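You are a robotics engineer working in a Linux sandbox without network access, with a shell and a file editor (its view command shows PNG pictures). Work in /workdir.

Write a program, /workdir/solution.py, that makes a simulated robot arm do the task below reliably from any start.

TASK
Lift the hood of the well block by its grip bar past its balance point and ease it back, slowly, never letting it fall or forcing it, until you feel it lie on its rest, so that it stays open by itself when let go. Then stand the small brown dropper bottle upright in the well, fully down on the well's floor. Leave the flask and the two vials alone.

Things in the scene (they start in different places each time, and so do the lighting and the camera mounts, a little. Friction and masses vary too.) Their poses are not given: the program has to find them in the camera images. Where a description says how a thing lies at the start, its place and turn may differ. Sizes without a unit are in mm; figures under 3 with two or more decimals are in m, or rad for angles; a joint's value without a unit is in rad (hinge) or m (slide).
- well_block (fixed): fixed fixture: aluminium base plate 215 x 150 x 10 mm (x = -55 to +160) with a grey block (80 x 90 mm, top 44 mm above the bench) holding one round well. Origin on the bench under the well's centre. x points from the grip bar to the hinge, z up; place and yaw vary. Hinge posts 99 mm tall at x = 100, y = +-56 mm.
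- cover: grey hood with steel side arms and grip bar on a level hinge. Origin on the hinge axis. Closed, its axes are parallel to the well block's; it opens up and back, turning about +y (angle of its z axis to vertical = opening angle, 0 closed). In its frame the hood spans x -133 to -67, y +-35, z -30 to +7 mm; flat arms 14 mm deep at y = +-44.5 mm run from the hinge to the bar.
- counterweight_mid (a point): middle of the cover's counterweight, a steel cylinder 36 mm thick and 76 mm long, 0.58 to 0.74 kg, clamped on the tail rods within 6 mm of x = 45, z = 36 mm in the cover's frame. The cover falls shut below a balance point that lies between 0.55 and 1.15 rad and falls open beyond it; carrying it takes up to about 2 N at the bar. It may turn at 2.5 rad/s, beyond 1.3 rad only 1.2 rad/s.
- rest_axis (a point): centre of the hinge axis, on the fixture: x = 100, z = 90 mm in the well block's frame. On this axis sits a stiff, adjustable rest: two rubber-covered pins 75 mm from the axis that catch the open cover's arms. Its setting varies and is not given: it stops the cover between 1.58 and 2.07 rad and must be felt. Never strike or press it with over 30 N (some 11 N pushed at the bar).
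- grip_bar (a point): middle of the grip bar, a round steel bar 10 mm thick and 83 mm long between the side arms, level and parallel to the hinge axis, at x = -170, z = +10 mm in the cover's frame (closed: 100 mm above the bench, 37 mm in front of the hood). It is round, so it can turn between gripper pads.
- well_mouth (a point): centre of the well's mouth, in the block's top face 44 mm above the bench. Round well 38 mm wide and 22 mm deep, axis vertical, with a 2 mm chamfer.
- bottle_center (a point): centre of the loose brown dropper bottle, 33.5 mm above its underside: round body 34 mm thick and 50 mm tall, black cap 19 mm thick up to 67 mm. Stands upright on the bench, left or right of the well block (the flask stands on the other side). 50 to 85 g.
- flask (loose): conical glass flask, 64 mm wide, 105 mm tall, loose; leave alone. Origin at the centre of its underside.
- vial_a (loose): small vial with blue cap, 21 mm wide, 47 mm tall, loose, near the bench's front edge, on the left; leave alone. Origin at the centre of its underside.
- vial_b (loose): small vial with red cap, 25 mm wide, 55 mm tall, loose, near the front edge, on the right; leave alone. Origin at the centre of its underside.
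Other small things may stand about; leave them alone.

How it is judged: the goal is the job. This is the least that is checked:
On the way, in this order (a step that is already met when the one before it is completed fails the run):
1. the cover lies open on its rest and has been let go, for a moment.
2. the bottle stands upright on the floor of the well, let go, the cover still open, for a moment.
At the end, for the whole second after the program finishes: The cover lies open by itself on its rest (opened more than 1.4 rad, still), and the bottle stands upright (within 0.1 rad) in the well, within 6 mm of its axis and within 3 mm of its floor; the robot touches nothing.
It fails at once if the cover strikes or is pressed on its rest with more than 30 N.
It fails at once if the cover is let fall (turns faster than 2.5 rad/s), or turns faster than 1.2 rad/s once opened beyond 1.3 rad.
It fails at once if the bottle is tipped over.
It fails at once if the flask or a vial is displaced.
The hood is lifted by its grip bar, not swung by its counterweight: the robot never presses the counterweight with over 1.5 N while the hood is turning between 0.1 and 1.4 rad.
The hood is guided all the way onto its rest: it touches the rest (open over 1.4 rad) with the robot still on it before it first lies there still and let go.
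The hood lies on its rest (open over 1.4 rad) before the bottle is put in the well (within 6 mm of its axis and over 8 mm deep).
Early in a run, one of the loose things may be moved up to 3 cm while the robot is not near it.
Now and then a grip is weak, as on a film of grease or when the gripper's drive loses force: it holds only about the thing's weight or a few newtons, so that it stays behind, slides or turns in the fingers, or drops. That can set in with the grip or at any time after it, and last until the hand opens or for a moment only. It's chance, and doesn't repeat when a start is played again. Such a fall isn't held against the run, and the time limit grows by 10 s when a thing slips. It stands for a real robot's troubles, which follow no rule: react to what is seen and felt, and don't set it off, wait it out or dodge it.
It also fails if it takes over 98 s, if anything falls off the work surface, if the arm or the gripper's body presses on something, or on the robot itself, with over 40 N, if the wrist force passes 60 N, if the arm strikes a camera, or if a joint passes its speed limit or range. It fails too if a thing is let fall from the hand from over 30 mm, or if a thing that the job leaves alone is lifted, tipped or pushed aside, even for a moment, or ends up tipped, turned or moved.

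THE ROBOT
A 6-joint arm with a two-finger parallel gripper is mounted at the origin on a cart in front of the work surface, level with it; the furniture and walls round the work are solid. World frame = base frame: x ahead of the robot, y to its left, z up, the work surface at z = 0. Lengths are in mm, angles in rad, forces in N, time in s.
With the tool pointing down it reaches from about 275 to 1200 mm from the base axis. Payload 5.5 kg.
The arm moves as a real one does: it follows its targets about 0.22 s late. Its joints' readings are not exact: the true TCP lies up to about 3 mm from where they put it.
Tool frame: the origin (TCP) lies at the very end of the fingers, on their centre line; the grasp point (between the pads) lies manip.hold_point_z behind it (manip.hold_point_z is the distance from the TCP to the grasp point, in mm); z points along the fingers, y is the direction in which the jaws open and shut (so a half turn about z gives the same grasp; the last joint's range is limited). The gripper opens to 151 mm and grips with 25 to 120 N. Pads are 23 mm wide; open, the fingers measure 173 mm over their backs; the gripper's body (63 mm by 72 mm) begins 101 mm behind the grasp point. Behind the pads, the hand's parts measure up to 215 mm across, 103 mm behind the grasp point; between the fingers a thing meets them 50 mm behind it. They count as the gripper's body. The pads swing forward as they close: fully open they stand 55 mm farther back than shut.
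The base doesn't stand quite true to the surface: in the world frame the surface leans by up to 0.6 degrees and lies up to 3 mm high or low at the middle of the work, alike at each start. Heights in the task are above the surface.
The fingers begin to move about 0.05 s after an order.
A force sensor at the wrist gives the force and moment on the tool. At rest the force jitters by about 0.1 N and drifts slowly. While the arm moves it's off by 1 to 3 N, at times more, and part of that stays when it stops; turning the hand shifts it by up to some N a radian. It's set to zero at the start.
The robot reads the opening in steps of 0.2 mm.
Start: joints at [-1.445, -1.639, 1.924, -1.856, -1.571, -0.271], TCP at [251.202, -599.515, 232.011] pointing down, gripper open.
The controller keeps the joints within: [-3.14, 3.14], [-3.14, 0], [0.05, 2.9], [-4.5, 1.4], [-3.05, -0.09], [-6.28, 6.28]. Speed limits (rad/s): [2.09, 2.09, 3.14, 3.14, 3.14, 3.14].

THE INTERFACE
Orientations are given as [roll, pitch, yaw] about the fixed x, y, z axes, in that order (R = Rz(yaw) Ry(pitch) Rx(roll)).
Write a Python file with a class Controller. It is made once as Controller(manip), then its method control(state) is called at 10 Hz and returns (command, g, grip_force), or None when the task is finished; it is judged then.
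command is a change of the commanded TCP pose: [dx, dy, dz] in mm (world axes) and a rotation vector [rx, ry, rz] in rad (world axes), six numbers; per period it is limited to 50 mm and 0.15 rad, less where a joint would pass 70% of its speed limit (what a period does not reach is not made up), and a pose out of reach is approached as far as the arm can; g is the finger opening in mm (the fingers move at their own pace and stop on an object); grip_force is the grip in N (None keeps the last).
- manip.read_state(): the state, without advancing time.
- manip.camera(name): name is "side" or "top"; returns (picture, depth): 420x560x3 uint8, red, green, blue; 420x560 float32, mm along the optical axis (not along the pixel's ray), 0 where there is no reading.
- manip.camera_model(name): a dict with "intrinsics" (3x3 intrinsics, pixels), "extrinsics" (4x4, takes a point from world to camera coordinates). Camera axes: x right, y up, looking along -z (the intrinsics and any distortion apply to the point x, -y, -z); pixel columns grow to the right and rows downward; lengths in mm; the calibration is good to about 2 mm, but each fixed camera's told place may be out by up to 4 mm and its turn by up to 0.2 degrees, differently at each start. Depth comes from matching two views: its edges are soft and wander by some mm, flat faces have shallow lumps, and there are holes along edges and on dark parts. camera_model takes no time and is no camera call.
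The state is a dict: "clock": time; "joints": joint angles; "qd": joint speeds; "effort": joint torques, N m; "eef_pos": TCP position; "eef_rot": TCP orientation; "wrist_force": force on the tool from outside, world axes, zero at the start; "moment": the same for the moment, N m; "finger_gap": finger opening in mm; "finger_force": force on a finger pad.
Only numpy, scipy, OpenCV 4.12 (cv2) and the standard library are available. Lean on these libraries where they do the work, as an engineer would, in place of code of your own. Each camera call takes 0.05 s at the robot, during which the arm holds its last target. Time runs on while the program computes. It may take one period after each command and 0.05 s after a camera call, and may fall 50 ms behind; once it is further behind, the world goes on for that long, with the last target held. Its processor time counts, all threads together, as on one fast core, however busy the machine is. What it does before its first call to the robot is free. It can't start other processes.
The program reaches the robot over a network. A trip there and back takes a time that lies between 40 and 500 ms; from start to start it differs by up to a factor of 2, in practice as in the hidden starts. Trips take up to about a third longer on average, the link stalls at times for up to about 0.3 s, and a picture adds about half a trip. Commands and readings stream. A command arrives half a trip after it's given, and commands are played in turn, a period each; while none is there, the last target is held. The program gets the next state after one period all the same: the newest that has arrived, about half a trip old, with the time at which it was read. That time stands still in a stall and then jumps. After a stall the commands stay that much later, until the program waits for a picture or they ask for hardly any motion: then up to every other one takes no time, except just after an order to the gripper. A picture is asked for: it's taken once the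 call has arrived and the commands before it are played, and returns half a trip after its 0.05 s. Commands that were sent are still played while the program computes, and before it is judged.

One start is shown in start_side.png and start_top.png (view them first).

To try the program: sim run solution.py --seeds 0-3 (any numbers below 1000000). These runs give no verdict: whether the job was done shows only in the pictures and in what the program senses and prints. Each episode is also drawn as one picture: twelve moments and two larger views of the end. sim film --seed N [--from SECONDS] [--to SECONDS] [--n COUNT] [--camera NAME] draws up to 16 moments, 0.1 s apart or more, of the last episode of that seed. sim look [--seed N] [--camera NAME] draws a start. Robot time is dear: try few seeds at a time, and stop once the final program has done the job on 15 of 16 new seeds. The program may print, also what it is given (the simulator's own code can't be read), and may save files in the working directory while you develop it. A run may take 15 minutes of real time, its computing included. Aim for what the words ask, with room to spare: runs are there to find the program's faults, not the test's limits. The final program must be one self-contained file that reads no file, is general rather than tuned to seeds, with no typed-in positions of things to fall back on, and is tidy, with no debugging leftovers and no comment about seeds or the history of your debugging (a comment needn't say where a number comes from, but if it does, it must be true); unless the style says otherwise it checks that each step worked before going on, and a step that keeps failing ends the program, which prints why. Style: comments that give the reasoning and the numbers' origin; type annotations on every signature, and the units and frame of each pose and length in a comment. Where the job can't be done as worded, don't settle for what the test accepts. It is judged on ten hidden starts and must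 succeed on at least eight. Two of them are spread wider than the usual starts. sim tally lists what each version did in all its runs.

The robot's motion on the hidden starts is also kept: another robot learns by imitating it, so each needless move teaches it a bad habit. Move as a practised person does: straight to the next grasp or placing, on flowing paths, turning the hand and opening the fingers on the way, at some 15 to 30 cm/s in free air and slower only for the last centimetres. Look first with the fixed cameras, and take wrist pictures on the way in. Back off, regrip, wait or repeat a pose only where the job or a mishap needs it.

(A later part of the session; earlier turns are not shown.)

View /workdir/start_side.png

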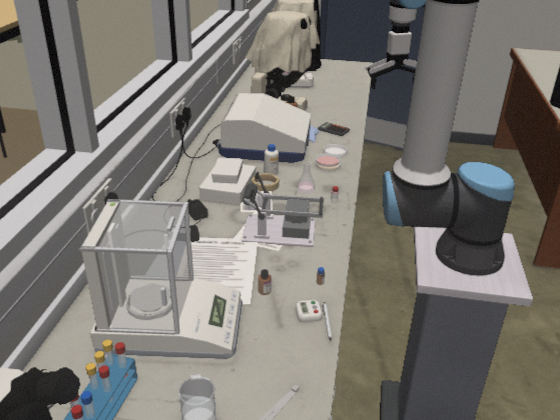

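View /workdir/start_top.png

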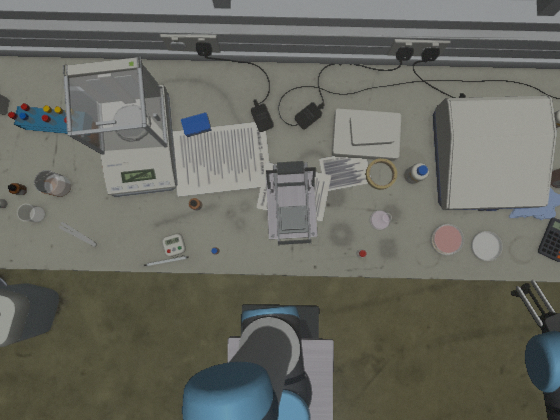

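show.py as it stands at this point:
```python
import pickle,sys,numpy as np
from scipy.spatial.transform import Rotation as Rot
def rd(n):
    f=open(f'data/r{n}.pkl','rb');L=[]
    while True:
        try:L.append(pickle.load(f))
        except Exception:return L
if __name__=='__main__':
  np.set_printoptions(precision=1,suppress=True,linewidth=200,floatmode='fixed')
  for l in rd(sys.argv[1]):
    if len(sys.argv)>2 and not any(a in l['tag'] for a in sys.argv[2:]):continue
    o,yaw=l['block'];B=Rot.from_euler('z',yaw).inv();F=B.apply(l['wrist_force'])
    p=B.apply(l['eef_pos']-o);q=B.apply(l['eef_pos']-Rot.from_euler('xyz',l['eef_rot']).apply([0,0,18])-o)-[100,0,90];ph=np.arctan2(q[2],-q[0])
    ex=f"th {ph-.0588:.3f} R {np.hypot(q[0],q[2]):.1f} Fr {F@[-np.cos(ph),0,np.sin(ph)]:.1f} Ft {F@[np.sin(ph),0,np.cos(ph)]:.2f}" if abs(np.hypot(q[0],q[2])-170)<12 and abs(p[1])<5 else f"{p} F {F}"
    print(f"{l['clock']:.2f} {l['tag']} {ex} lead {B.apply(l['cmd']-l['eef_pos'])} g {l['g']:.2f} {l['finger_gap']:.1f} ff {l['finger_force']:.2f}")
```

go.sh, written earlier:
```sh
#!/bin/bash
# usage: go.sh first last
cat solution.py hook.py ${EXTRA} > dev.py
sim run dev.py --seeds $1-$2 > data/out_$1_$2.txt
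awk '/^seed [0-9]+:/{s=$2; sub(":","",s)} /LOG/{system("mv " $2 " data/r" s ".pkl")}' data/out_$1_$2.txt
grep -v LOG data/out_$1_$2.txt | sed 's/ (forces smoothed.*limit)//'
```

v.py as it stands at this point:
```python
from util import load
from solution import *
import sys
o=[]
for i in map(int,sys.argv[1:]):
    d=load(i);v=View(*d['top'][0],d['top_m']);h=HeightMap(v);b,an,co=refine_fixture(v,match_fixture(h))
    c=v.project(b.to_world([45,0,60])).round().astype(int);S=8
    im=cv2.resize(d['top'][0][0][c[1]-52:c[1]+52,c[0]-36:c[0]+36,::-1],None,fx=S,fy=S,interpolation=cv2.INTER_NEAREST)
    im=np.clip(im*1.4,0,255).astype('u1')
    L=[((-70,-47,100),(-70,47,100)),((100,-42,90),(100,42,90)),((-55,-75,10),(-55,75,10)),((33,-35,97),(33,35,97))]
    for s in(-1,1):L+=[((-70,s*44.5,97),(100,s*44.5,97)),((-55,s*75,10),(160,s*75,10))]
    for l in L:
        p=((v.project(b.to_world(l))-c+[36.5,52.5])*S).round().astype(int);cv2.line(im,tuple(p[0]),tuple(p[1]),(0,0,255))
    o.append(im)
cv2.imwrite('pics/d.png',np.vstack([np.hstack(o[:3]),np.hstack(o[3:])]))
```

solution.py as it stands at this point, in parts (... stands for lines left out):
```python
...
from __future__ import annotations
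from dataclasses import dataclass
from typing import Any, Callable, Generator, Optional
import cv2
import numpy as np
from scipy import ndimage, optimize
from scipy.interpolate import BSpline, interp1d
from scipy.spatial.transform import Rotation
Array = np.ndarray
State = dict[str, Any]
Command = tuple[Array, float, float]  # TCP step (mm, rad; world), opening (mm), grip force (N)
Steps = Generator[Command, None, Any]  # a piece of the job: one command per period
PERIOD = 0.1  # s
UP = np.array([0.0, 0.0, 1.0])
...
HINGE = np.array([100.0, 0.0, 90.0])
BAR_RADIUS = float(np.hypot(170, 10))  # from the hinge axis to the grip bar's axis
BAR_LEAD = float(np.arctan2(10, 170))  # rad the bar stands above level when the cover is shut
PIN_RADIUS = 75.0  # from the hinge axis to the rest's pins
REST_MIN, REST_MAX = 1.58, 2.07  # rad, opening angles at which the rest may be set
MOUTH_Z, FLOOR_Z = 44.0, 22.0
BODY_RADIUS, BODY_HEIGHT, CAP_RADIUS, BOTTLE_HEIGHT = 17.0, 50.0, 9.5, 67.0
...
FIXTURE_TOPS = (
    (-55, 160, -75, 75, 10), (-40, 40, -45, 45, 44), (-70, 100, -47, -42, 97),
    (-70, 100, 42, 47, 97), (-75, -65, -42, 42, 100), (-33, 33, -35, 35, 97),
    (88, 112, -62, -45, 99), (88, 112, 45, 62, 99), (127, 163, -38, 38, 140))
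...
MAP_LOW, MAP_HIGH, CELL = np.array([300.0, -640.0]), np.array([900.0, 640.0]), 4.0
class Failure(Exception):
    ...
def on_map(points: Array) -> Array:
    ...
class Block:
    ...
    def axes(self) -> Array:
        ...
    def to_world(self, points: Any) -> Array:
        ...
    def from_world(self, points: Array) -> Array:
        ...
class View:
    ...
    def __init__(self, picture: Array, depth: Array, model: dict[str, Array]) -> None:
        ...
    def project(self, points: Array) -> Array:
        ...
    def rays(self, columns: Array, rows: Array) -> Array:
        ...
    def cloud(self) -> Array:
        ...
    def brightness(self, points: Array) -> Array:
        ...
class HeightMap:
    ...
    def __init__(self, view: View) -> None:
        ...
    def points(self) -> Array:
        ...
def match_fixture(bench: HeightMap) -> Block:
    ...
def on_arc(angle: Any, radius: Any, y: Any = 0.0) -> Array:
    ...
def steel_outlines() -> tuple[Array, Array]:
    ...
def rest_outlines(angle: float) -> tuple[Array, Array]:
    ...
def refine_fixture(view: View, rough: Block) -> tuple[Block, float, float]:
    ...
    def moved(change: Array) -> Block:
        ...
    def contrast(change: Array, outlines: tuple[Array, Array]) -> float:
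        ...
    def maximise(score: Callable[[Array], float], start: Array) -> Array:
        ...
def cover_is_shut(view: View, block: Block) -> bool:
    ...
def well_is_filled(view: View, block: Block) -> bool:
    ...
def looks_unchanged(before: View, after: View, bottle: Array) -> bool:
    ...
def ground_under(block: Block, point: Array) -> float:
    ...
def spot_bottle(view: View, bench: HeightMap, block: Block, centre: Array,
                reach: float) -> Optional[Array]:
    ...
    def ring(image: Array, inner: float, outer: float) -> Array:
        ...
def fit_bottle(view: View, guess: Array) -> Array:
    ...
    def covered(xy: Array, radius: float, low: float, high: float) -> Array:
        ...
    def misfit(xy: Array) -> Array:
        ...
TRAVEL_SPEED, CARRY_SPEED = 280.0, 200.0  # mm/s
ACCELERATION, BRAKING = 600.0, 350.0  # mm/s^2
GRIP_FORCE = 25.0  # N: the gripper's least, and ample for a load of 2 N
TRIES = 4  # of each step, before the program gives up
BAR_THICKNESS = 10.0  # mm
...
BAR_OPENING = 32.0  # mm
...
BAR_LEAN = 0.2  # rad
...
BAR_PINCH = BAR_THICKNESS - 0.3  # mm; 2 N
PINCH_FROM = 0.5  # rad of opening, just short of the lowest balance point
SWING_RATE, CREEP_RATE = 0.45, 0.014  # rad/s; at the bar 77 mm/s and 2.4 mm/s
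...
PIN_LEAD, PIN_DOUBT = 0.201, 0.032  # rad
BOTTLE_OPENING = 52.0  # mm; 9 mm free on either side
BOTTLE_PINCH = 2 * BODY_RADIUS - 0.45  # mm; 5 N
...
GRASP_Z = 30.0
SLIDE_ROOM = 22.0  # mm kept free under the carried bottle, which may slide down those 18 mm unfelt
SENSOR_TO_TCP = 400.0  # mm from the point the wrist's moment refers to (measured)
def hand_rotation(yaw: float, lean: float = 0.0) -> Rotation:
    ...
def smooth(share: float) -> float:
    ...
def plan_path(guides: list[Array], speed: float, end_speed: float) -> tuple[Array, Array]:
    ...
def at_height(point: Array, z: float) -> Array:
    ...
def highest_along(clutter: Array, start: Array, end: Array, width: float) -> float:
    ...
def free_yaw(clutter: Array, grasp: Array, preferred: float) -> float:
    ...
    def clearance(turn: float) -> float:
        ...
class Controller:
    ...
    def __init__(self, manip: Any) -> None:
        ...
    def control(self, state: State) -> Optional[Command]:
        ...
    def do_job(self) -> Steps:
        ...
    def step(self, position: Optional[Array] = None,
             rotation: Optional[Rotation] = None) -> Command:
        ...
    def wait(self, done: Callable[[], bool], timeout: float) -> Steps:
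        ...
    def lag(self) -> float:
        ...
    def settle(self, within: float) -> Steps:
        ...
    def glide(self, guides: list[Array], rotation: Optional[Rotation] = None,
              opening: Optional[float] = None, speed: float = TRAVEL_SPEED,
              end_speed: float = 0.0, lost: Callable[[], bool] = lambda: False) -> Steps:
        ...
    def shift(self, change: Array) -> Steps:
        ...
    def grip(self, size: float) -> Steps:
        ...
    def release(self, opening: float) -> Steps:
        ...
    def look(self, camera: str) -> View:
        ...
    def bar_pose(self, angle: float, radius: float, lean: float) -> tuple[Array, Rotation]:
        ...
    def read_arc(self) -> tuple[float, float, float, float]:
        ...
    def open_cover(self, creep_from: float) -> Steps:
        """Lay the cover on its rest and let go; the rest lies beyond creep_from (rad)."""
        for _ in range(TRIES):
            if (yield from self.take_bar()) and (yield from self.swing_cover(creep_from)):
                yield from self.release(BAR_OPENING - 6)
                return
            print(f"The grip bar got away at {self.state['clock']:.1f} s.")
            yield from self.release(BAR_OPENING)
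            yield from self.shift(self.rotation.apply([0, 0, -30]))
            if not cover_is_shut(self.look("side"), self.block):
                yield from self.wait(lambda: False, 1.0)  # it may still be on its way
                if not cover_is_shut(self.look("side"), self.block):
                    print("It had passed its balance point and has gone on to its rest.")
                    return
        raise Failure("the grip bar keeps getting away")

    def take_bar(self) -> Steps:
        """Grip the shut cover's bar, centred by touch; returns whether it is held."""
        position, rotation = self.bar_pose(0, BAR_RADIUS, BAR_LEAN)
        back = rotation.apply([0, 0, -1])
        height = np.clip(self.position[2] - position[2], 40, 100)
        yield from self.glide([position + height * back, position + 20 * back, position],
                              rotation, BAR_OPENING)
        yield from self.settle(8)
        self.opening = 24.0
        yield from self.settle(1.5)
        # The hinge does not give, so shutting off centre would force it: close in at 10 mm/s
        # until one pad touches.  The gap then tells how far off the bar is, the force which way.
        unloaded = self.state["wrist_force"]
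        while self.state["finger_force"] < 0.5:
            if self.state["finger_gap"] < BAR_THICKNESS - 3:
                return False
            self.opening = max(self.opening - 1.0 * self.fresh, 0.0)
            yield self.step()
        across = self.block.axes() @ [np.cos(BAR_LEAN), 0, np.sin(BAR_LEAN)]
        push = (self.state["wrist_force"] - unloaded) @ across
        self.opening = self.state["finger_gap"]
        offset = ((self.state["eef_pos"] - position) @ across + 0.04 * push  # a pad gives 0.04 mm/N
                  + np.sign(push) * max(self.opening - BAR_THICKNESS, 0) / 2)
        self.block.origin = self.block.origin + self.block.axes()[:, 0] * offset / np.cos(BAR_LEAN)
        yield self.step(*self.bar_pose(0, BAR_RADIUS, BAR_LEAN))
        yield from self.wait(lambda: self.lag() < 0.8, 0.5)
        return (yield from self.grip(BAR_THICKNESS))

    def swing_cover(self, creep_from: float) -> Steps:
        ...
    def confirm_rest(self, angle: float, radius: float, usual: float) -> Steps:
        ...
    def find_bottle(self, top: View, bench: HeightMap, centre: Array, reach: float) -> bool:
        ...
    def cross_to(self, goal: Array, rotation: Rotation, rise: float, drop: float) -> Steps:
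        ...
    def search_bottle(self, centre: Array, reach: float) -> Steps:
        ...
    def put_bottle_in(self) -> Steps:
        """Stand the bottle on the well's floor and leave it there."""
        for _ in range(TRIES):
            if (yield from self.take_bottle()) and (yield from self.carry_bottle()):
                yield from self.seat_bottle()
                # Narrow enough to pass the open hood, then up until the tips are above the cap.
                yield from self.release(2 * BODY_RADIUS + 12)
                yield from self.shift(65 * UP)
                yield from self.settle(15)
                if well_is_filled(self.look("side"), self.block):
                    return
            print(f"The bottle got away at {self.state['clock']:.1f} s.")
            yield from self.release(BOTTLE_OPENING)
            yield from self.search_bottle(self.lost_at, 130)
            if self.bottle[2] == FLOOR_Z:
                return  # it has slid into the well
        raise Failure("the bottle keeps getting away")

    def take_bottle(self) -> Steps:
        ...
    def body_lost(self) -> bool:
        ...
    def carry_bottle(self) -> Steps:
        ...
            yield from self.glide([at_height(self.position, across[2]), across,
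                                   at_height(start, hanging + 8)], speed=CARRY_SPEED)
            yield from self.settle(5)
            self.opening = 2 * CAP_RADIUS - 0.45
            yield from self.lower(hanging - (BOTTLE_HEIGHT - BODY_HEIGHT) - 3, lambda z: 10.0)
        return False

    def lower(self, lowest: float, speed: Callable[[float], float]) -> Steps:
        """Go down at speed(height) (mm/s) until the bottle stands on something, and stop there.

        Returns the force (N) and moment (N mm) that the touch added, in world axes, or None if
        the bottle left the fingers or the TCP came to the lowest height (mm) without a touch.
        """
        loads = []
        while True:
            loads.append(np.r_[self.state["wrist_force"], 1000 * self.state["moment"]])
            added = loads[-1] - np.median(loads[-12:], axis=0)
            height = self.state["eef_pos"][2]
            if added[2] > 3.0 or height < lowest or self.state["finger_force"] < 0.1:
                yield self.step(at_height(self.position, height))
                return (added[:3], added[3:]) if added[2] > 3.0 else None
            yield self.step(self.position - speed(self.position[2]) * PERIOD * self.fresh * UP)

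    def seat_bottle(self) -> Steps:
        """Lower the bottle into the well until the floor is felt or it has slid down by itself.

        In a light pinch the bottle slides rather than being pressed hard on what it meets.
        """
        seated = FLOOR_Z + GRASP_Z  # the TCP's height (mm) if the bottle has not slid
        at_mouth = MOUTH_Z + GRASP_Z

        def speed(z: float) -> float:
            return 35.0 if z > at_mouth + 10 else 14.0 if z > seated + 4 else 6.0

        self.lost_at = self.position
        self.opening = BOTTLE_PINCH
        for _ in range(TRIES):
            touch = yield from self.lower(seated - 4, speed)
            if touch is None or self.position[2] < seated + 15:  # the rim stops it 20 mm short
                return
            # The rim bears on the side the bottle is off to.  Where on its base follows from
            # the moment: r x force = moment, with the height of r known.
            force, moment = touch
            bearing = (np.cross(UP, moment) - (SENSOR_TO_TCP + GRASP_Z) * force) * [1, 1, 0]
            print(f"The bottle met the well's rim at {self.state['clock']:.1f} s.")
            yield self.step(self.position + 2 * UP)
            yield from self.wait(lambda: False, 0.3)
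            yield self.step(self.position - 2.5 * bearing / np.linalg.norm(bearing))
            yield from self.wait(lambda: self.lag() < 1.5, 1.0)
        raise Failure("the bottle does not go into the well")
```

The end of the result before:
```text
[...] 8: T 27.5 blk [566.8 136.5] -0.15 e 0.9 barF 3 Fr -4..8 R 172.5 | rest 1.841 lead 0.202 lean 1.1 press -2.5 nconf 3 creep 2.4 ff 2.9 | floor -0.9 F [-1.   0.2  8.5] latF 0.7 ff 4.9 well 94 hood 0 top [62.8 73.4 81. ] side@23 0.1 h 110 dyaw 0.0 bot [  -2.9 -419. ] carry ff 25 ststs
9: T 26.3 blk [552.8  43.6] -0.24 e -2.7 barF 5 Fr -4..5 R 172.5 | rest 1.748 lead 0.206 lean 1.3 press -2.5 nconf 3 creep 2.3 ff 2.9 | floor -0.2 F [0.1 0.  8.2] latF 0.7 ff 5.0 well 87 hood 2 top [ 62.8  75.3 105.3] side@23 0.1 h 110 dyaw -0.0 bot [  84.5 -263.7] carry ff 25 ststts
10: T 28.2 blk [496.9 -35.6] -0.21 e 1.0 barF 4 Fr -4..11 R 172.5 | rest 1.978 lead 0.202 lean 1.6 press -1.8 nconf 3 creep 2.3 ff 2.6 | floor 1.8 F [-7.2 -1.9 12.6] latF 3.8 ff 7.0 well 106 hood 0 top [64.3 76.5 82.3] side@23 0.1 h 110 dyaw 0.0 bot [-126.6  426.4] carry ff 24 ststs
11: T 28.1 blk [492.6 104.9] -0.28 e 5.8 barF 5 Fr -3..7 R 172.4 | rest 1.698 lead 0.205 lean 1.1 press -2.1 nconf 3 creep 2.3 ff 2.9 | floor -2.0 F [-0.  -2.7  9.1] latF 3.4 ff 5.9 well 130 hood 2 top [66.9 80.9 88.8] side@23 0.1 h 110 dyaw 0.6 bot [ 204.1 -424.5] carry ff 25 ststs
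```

```bash
cd /workdir; for n in 10 11; do python3 show.py $n seat lower | tr -s ' ' | awk '{z=$0} {print}' | sed -n '10,32p' | cut -c1-120; done
cat > rel.py <<'E'
from show import *
import solution as S, cv2
# where the side camera puts the bottle relative to the top camera, and bench level by each
o=[]
for n in sys.argv[1:]:
    L=rd(n);pics=[p for l in L for p in l['pics']];v=S.View(*pics[-1][1:]);B=S.Block(*L[-1]['block'])
    c=v.project(B.to_world([20,0,110])).round().astype(int)
    o.append(cv2.resize(pics[-1][1][max(c[1]-55,0):c[1]+55,c[0]-50:c[0]+50,::-1],(400,440),interpolation=cv2.INTER_CUBIC))
while len(o)%4:o.append(o[0]*0)
cv2.imwrite('pics/d.png',np.vstack([np.hstack(o[i:i+4]) for i in range(0,len(o),4)]))
E
python3 rel.py 4 5 6 7 8 9 10 11
```

View /workdir/pics/d.png

```text
23.52 seat_bottle/lower [-0.1 0.0 79.4] F [-0.2 0.1 -0.6] lead [ 0.1 -0.0 -5.8] g 33.55 33.6 ff 6.51
23.62 seat_bottle/lower [-0.1 0.0 78.0] F [ 0.2 -0.1 -0.4] lead [ 0.1 -0.0 -5.8] g 33.55 33.6 ff 6.51
23.73 seat_bottle/lower [-0.1 0.0 76.5] F [ 0.0 0.3 -0.8] lead [ 0.1 -0.0 -5.7] g 33.55 33.6 ff 6.51
23.82 seat_bottle/lower [-0.1 0.0 75.1] F [-0.2 -0.5 0.7] lead [ 0.1 -0.0 -5.7] g 33.55 33.6 ff 6.71
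23.93 seat_bottle/lower [ 0.4 -0.3 74.1] F [-0.6 -2.4 8.7] lead [-0.4 0.3 0.0] g 33.55 33.6 ff 8.19
24.02 put_bottle_in/seat_bottle [ 1.0 -0.5 73.2] F [ 0.6 -3.7 12.6] lead [-1.0 0.5 2.9] g 33.55 33.6 ff 10.11
24.13 seat_bottle/wait [ 1.3 -0.5 72.3] F [ 1.5 -0.0 -0.4] lead [-1.3 0.5 3.8] g 33.55 33.6 ff 9.32
24.23 seat_bottle/wait [ 0.2 -0.0 72.3] F [ 1.2 0.1 -1.6] lead [-0.2 0.0 3.8] g 33.55 33.6 ff 6.72
24.33 seat_bottle/wait [ 0.1 -0.0 74.0] F [ 1.3 -0.4 -1.0] lead [-0.1 0.0 2.1] g 33.55 33.6 ff 6.54
24.43 put_bottle_in/seat_bottle [ 0.0 -0.0 75.1] F [-0.1 0.2 -0.5] lead [2.2 1.3 1.0] g 33.55 33.6 ff 6.81
24.52 seat_bottle/wait [-0.0 0.0 75.6] F [ 0.0 -0.1 -0.7] lead [2.2 1.2 0.5] g 33.55 33.6 ff 6.82
24.62 seat_bottle/wait [ 0.0 0.1 75.9] F [-0.1 -0.0 -0.5] lead [2.1 1.1 0.2] g 33.55 33.6 ff 6.82
24.72 seat_bottle/wait [ 0.7 0.5 76.0] F [ 0.2 -0.0 -0.6] lead [1.4 0.8 0.1] g 33.55 33.6 ff 6.82
24.82 seat_bottle/lower [ 1.5 0.9 76.0] F [ 0.1 -0.0 -0.6] lead [ 0.7 0.4 -1.3] g 33.55 33.6 ff 6.82
24.92 seat_bottle/lower [ 1.8 1.1 76.0] F [-0.0 0.1 -0.7] lead [ 0.4 0.2 -2.7] g 33.55 33.6 ff 6.82
25.03 seat_bottle/lower [ 2.0 1.2 76.0] F [ 0.1 -0.0 -0.4] lead [ 0.2 0.1 -4.1] g 33.55 33.6 ff 6.82
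25.12 seat_bottle/lower [ 2.1 1.2 75.5] F [-0.1 0.0 -0.5] lead [ 0.1 0.0 -5.0] g 33.55 33.6 ff 6.84
25.23 seat_bottle/lower [ 2.1 1.2 74.5] F [-0.1 -0.1 -0.5] lead [ 0.0 0.0 -5.4] g 33.55 33.6 ff 6.83
25.33 seat_bottle/lower [ 2.1 1.2 73.1] F [ 0.1 -0.3 -0.7] lead [ 0.1 0.0 -5.4] g 33.55 33.6 ff 6.83
25.43 seat_bottle/lower [ 2.1 1.2 71.8] F [ 0.0 0.0 -0.5] lead [ 0.0 0.0 -5.5] g 33.55 33.6 ff 6.83
25.53 seat_bottle/lower [ 2.1 1.2 70.4] F [ 0.2 -0.2 -0.5] lead [ 0.0 0.0 -5.5] g 33.55 33.6 ff 6.84
25.62 seat_bottle/lower [ 2.1 1.2 69.3] F [ 0.3 -0.2 -0.4] lead [ 0.1 0.0 -5.8] g 33.55 33.6 ff 6.84
25.73 seat_bottle/lower [ 2.1 1.2 67.6] F [-0.3 -0.4 -0.5] lead [ 0.0 0.0 -5.5] g 33.55 33.6 ff 6.84
22.46 seat_bottle/lower [-0.1 -0.0 80.9] F [ 0.1 -0.1 -0.7] lead [ 0.1 0.0 -7.3] g 33.55 33.6 ff 7.12
22.56 seat_bottle/lower [-0.1 -0.0 79.3] F [ 0.1 -0.0 -0.5] lead [ 0.1 0.0 -7.1] g 33.55 33.6 ff 7.12
22.67 seat_bottle/lower [-0.1 -0.0 77.7] F [-0.2 -0.2 -0.6] lead [ 0.1 0.0 -6.9] g 33.55 33.6 ff 7.12
22.77 seat_bottle/lower [-0.1 0.0 76.2] F [-0.1 -0.2 -0.5] lead [ 0.1 -0.0 -6.8] g 33.55 33.6 ff 7.12
22.87 seat_bottle/lower [-0.1 0.0 74.8] F [ 0.1 -0.1 -0.3] lead [ 0.1 -0.0 -6.8] g 33.55 33.6 ff 7.12
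22.97 seat_bottle/lower [ 0.0 0.1 73.5] F [-1.1 2.0 5.3] lead [-0.0 -0.1 0.0] g 33.55 33.6 ff 7.42
23.07 put_bottle_in/seat_bottle [ 0.6 0.3 72.6] F [0.3 3.3 8.9] lead [-0.6 -0.3 2.9] g 33.55 33.6 ff 6.50
23.16 seat_bottle/wait [ 0.9 0.4 71.5] F [0.1 3.4 9.1] lead [-0.9 -0.4 4.0] g 33.55 33.6 ff 6.44
23.27 seat_bottle/wait [ 0.8 0.4 70.6] F [0.7 3.3 8.0] lead [-0.8 -0.4 4.9] g 33.55 33.6 ff 6.66
23.37 seat_bottle/wait [ 0.3 0.1 71.6] F [-0.3 0.4 -0.6] lead [-0.3 -0.1 3.9] g 33.55 33.6 ff 5.80
23.47 put_bottle_in/seat_bottle [-0.0 0.0 73.3] F [ 0.0 0.2 -0.2] lead [1.0 2.3 2.2] g 33.55 33.6 ff 5.80
23.57 seat_bottle/wait [-0.0 0.0 74.4] F [-0.1 -0.0 -0.4] lead [1.0 2.3 1.1] g 33.55 33.6 ff 5.80
23.67 seat_bottle/wait [-0.0 0.0 75.0] F [-0.2 0.1 -0.4] lead [0.9 2.3 0.5] g 33.55 33.6 ff 5.80
23.77 seat_bottle/wait [ 0.0 0.2 75.3] F [-0.5 -0.1 -0.4] lead [0.9 2.1 0.2] g 33.55 33.6 ff 5.80
23.87 seat_bottle/lower [ 0.4 1.1 75.4] F [-0.2 0.1 -0.4] lead [ 0.6 1.3 -1.3] g 33.55 33.6 ff 5.80
23.97 seat_bottle/lower [ 0.6 1.7 75.4] F [-0.0 -0.1 -0.6] lead [ 0.3 0.6 -2.7] g 33.55 33.6 ff 5.80
24.07 seat_bottle/lower [ 0.8 2.0 75.4] F [-0.1 0.1 -0.6] lead [ 0.2 0.3 -4.1] g 33.55 33.6 ff 5.80
24.17 seat_bottle/lower [ 0.9 2.2 75.3] F [-0.2 -0.0 -0.5] lead [ 0.1 0.1 -5.4] g 33.55 33.6 ff 5.80
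24.27 seat_bottle/lower [ 0.9 2.3 74.7] F [-0.2 -0.1 -0.6] lead [ 0.1 0.0 -6.2] g 33.55 33.6 ff 5.80
24.35 seat_bottle/lower [ 0.9 2.3 73.8] F [-0.3 -0.1 -0.6] lead [ 0.0 0.0 -6.7] g 33.55 33.6 ff 5.80
24.47 seat_bottle/lower [ 0.9 2.3 72.4] F [-0.5 0.3 -0.3] lead [ 0.1 0.0 -6.7] g 33.55 33.6 ff 5.80
24.57 seat_bottle/lower [ 0.9 2.3 71.1] F [-0.1 0.0 -0.4] lead [ 0.1 -0.0 -6.8] g 33.55 33.6 ff 5.80
24.67 seat_bottle/lower [ 0.9 2.3 69.7] F [-0.7 -0.2 -0.5] lead [ 0.1 -0.0 -6.8] g 33.55 33.6 ff 5.80
```

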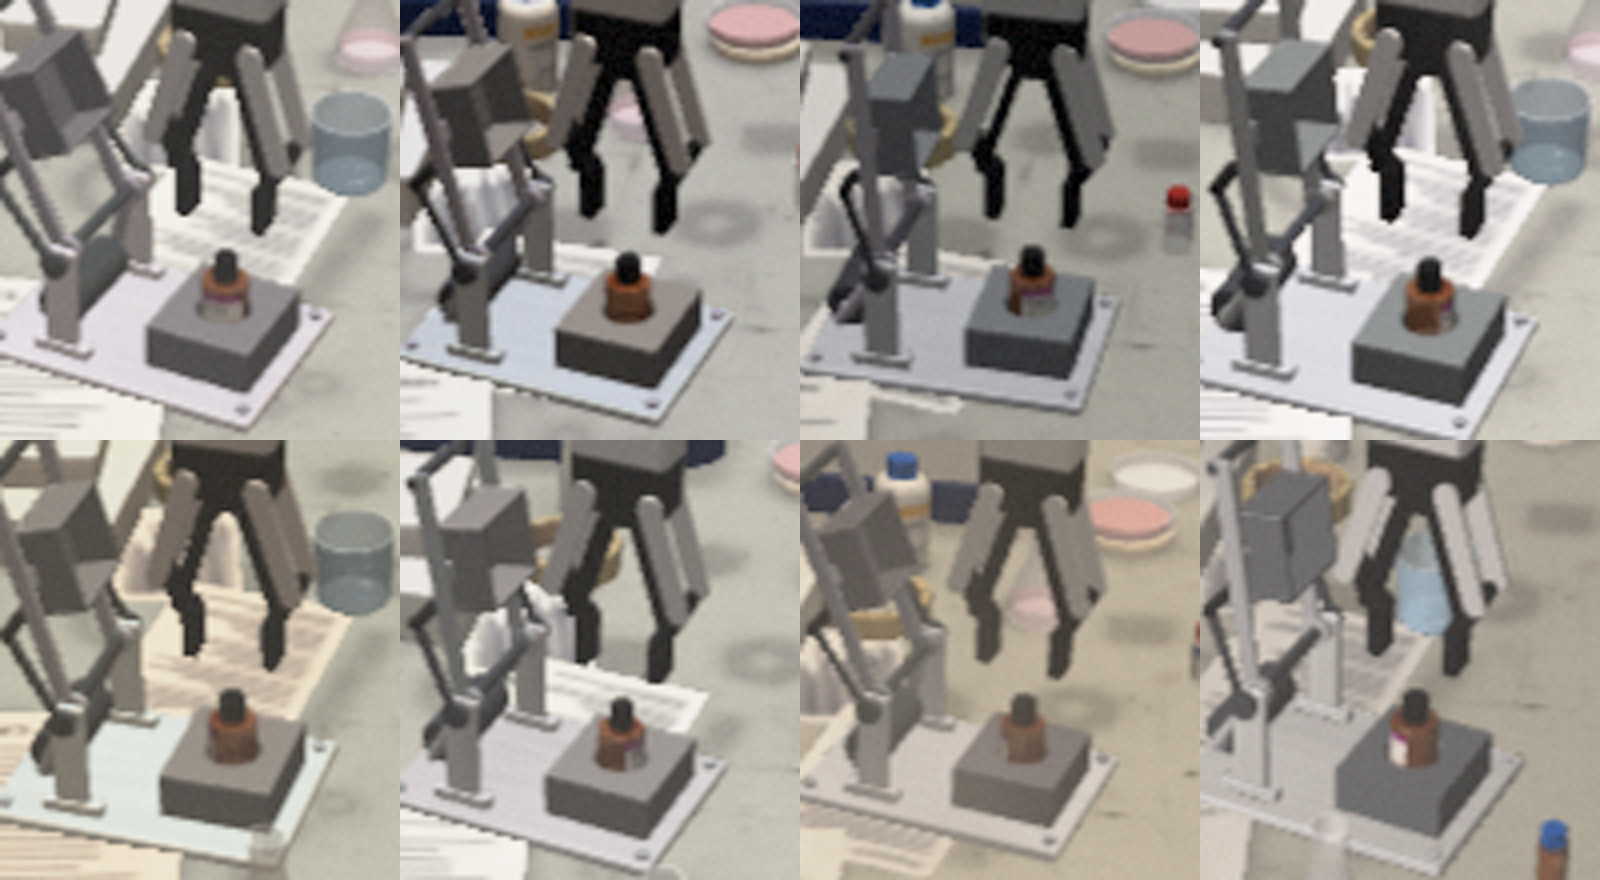

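```bash
cd /workdir; cat > rim.py <<'E'
from show import *
import solution as S
np.set_printoptions(precision=1,suppress=True)
for n in sys.argv[1:]:
    L=[l for l in rd(n) if 'seat' in l['tag']];B=S.Block(*L[-1]['block']).axes()
    W=np.array([np.r_[l['wrist_force'],1000*l['moment']] for l in L])
    k=next(i for i in range(3,len(L)) if W[i,2]-np.median(W[max(0,i-11):i+1,2])>3);A=W[k:k+4]-np.median(W[k-11:k+1],0)
    for Lz in (430,):
        for a in list(A)+[A[:3].sum(0)]:
            print(n,a[:3]@B,((np.cross(S.UP,a[3:])-Lz*a[:3])/a[2]@B)[:2], round(L[k]['eef_pos'][2]-52,1))
E
python3 rim.py 1 10 11 0 2 4
```

```text
1 [-2.3 -2.9 11.5] [-16.6   4.3] 21.0
1 [-1.9 -4.6 16.7] [-14.6   2.3] 21.0
1 [-1.6 -6.3 19.6] [-12.9   6.1] 21.0
1 [ 1.3 -1.   4. ] [ 2.1 14. ] 21.0
1 [ -5.8 -13.8  47.8] [-14.4   4.3] 21.0
10 [-0.5 -2.2  9.4] [-17.3  -9.8] 22.1
10 [ 0.7 -3.6 13.2] [-11.4   0.9] 22.1
10 [1.6 0.1 0.2] [-839.5 -571.7] 22.1
10 [ 1.3  0.3 -1. ] [-20.4 125.9] 22.1
10 [ 1.8 -5.7 22.8] [-21.   -8.4] 22.1
11 [-0.9  2.1  5.9] [ -9.4 -23.3] 21.5
11 [0.4 3.3 9.4] [  6.7 -11. ] 21.5
11 [0.3 3.4 9.7] [  2.9 -15.7] 21.5
11 [0.8 3.3 8.5] [  0.7 -12. ] 21.5
11 [-0.2  8.8 25. ] [  1.4 -15.7] 21.5
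0 [-7.6 -0.7 16.2] [6.9 2.6] 1.3
0 [-7.6 -0.7 16.2] [6.9 2.6] 1.3
2 [-10.2   0.2  20.1] [ 4.6 -3.3] -0.1
2 [-10.2   0.2  20.1] [ 4.6 -3.3] -0.1
4 [-5.3 -0.3  9.4] [ 14.5 -10.2] 0.5
4 [-5.3 -0.3  9.4] [ 14.5 -10.2] 0.5
```

```bash
cd /workdir; python3 - <<'E'
s=open('solution.py').read()
def rep(a,b):
    global s
    assert s.count(a)==1,(s.count(a),a)
    s=s.replace(a,b)
def between(a,b,new):
    global s
    i=s.index(a);j=s.index(b,i) if b else len(s);s=s[:i]+new+s[j:]
between('        yield from self.settle(8)\n','        across = self.block.axes()','''        # The bar is between the pads by now; narrowing them clears the hood for the last mm.
        self.opening = 25.0
        # The hinge does not give, so shutting off centre would force it: close in at 10 mm/s
        # until one pad touches.  The gap then tells how far off the bar is, the force which way.
        unloaded = self.state["wrist_force"]
        deadline = self.state["clock"] + 6.0
        while self.state["finger_force"] < 0.5:
            if self.state["finger_gap"] < BAR_THICKNESS - 3 or self.state["clock"] > deadline:
                return False
            if self.state["finger_force"] < 0.05:
                unloaded = self.state["wrist_force"]
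            if self.fresh and self.lag() < 4:
                self.opening = max(self.opening - 1.0, 0.0)
            yield self.step()
''')
between('    def lower(self','    def seat_bottle','''    def load(self) -> Array:
        """Force (N) and moment (N mm) on the hand, in world axes."""
        return np.r_[self.state["wrist_force"], 1000 * self.state["moment"]]

    def lower(self, lowest: float, speed: Callable[[float], float]) -> Steps:
        """Go down at speed(height) (mm/s) until the bottle stands on something, and stop there.

        Returns the load before the touch, or None if there was no touch: the bottle left the
        fingers or the TCP came to the lowest height (world; mm).
        """
        loads = []
        while True:
            loads.append(self.load())
            usual = np.median(loads[-12:], axis=0)
            touched = loads[-1][2] - usual[2] > 3.0  # N; the noise at this speed stays below 1
            height = self.state["eef_pos"][2]
            if touched or height < lowest or self.state["finger_force"] < 0.1:
                yield self.step(at_height(self.position, height))
                return usual if touched else None
            yield self.step(self.position - speed(self.position[2]) * PERIOD * self.fresh * UP)

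''')
between('        for _ in range(TRIES):\n            touch =',None,'''        for _ in range(TRIES + 2):
            usual = yield from self.lower(seated - 4, speed)
            if usual is None or self.position[2] < seated + 15:  # the rim stops it 20 mm short
                return
            print(f"The bottle met the well's rim at {self.state['clock']:.1f} s.")
            # The rim bears on the side the bottle is off to.  That point r of its base follows
            # from r x force = moment, best read at the height of the press as the arm runs on.
            loads = [self.load()]
            while len(loads) < 3:
                yield self.step()
                loads += [self.load()] * self.fresh
            force, moment = np.split(max(loads, key=lambda load: load[2]) - usual, 2)
            bearing = (np.cross(UP, moment) - (SENSOR_TO_TCP + GRASP_Z) * force) * [1, 1, 0]
            # One step is a little more than the 2 mm that the well leaves round the bottle.
            yield self.step(self.position - 2.5 * bearing / np.linalg.norm(bearing))
        raise Failure("the bottle does not go into the well")
''')
open('solution.py','w').write(s)
E
cat > inj.tmpl <<'E'

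_B2=Controller
class Controller(_B2):
    _n={}
    def control(s,st):
        r=super().control(st)
        if r is None: return r
        g=s.job;names=[]
        while g is not None and getattr(g,'gi_frame',None) is not None: names.append(g.gi_code.co_name);g=g.gi_yieldfrom
        for k in names: s._n[k]=s._n.get(k,0)+1
        for k,a,b,gap in PLAN:
            if k in names and a<=s._n[k]<b: return r[0],gap,r[2]
        return r
E
t(){ (cat inj.tmpl; echo "PLAN=$2") > inj.py; EXTRA=inj.py ./go.sh $1 $1; python3 summ.py $1; }
t 12 "[('swing_cover',3,9,34),('carry_bottle',1,6,36)]"
t 13 "[('carry_bottle',13,16,38)]"
t 14 "[('seat_bottle',4,7,36)]"
```

```text
seed 12: ran (41.36 s, 0.43 s of it while the program computed)
  peaks: {'wrist_N': 15.92, 'joint_speed': 0.34}
  printed:
    The grip bar got away at 8.1 s.
    The bottle got away at 27.5 s.
    Done at 39.7 s: cover on its rest, bottle in the well.
seed 12 drawn, picture: /workdir/pics/film_27_12.png
1 run
12: T 39.7 blk [573.7  21.6] -0.19 e 2.0 barF 11 Fr -4..9 R 172.4 | rest 2.019 lead 0.192 lean 1.5 press -3.2 nconf 3 creep 3.2 ff 2.6 | floor 0.7 F [-9.1 -1.5 14.2] latF 1.0 ff 6.8 well 82 hood 0 top [63.3 70.6 77.6] side@23 0.1 h 110 dyaw 0.0 bot [-173.8  366. ] carry ff 0 stsstts
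seed 13: ran (25.37 s, 0.5 s of it while the program computed)
  peaks: {'wrist_N': 11.89, 'joint_speed': 0.42}
  printed:
    The bottle got away at 21.4 s.
    Stopped at 23.6 s: the bottle is not standing where it should be.
seed 13 drawn, picture: /workdir/pics/film_28_13.png
1 run
13: T 23.6 blk [542.9 129.6] -0.14 e -5.4 barF 6 Fr -4..6 R 172.5 | rest 1.945 lead 0.202 lean 1.6 press -0.6 nconf 4 creep 2.6 ff 3.0 side@23 0.1 h 110 dyaw 0.0 bot [102.6 111.9] carry ff 0 ststtt
seed 14: ran (25.82 s, 0.25 s of it while the program computed)
  peaks: {'wrist_N': 9.55, 'joint_speed': 0.32}
  printed:
    Done at 24.2 s: cover on its rest, bottle in the well.
seed 14 drawn, picture: /workdir/pics/film_29_14.png
1 run
14: T 24.2 blk [565.8  34.9] 0.22 e 1.8 barF 7 Fr -3..5 R 172.5 | rest 1.995 lead 0.190 lean 1.7 press -1.4 nconf 3 creep 3.3 ff 2.9 | floor 36.1 F [ 0.2 -0.2 -0. ] latF 1.1 ff 4.7 well 89 hood 0 top [62.8 73.2 79. ] side@23 0.1 h 110 dyaw -0.0 bot [  -4.1 -242.5] carry ff 24 ststs
```

View /workdir/pics/film_28_13.png

View /workdir/pics/film_27_12.png

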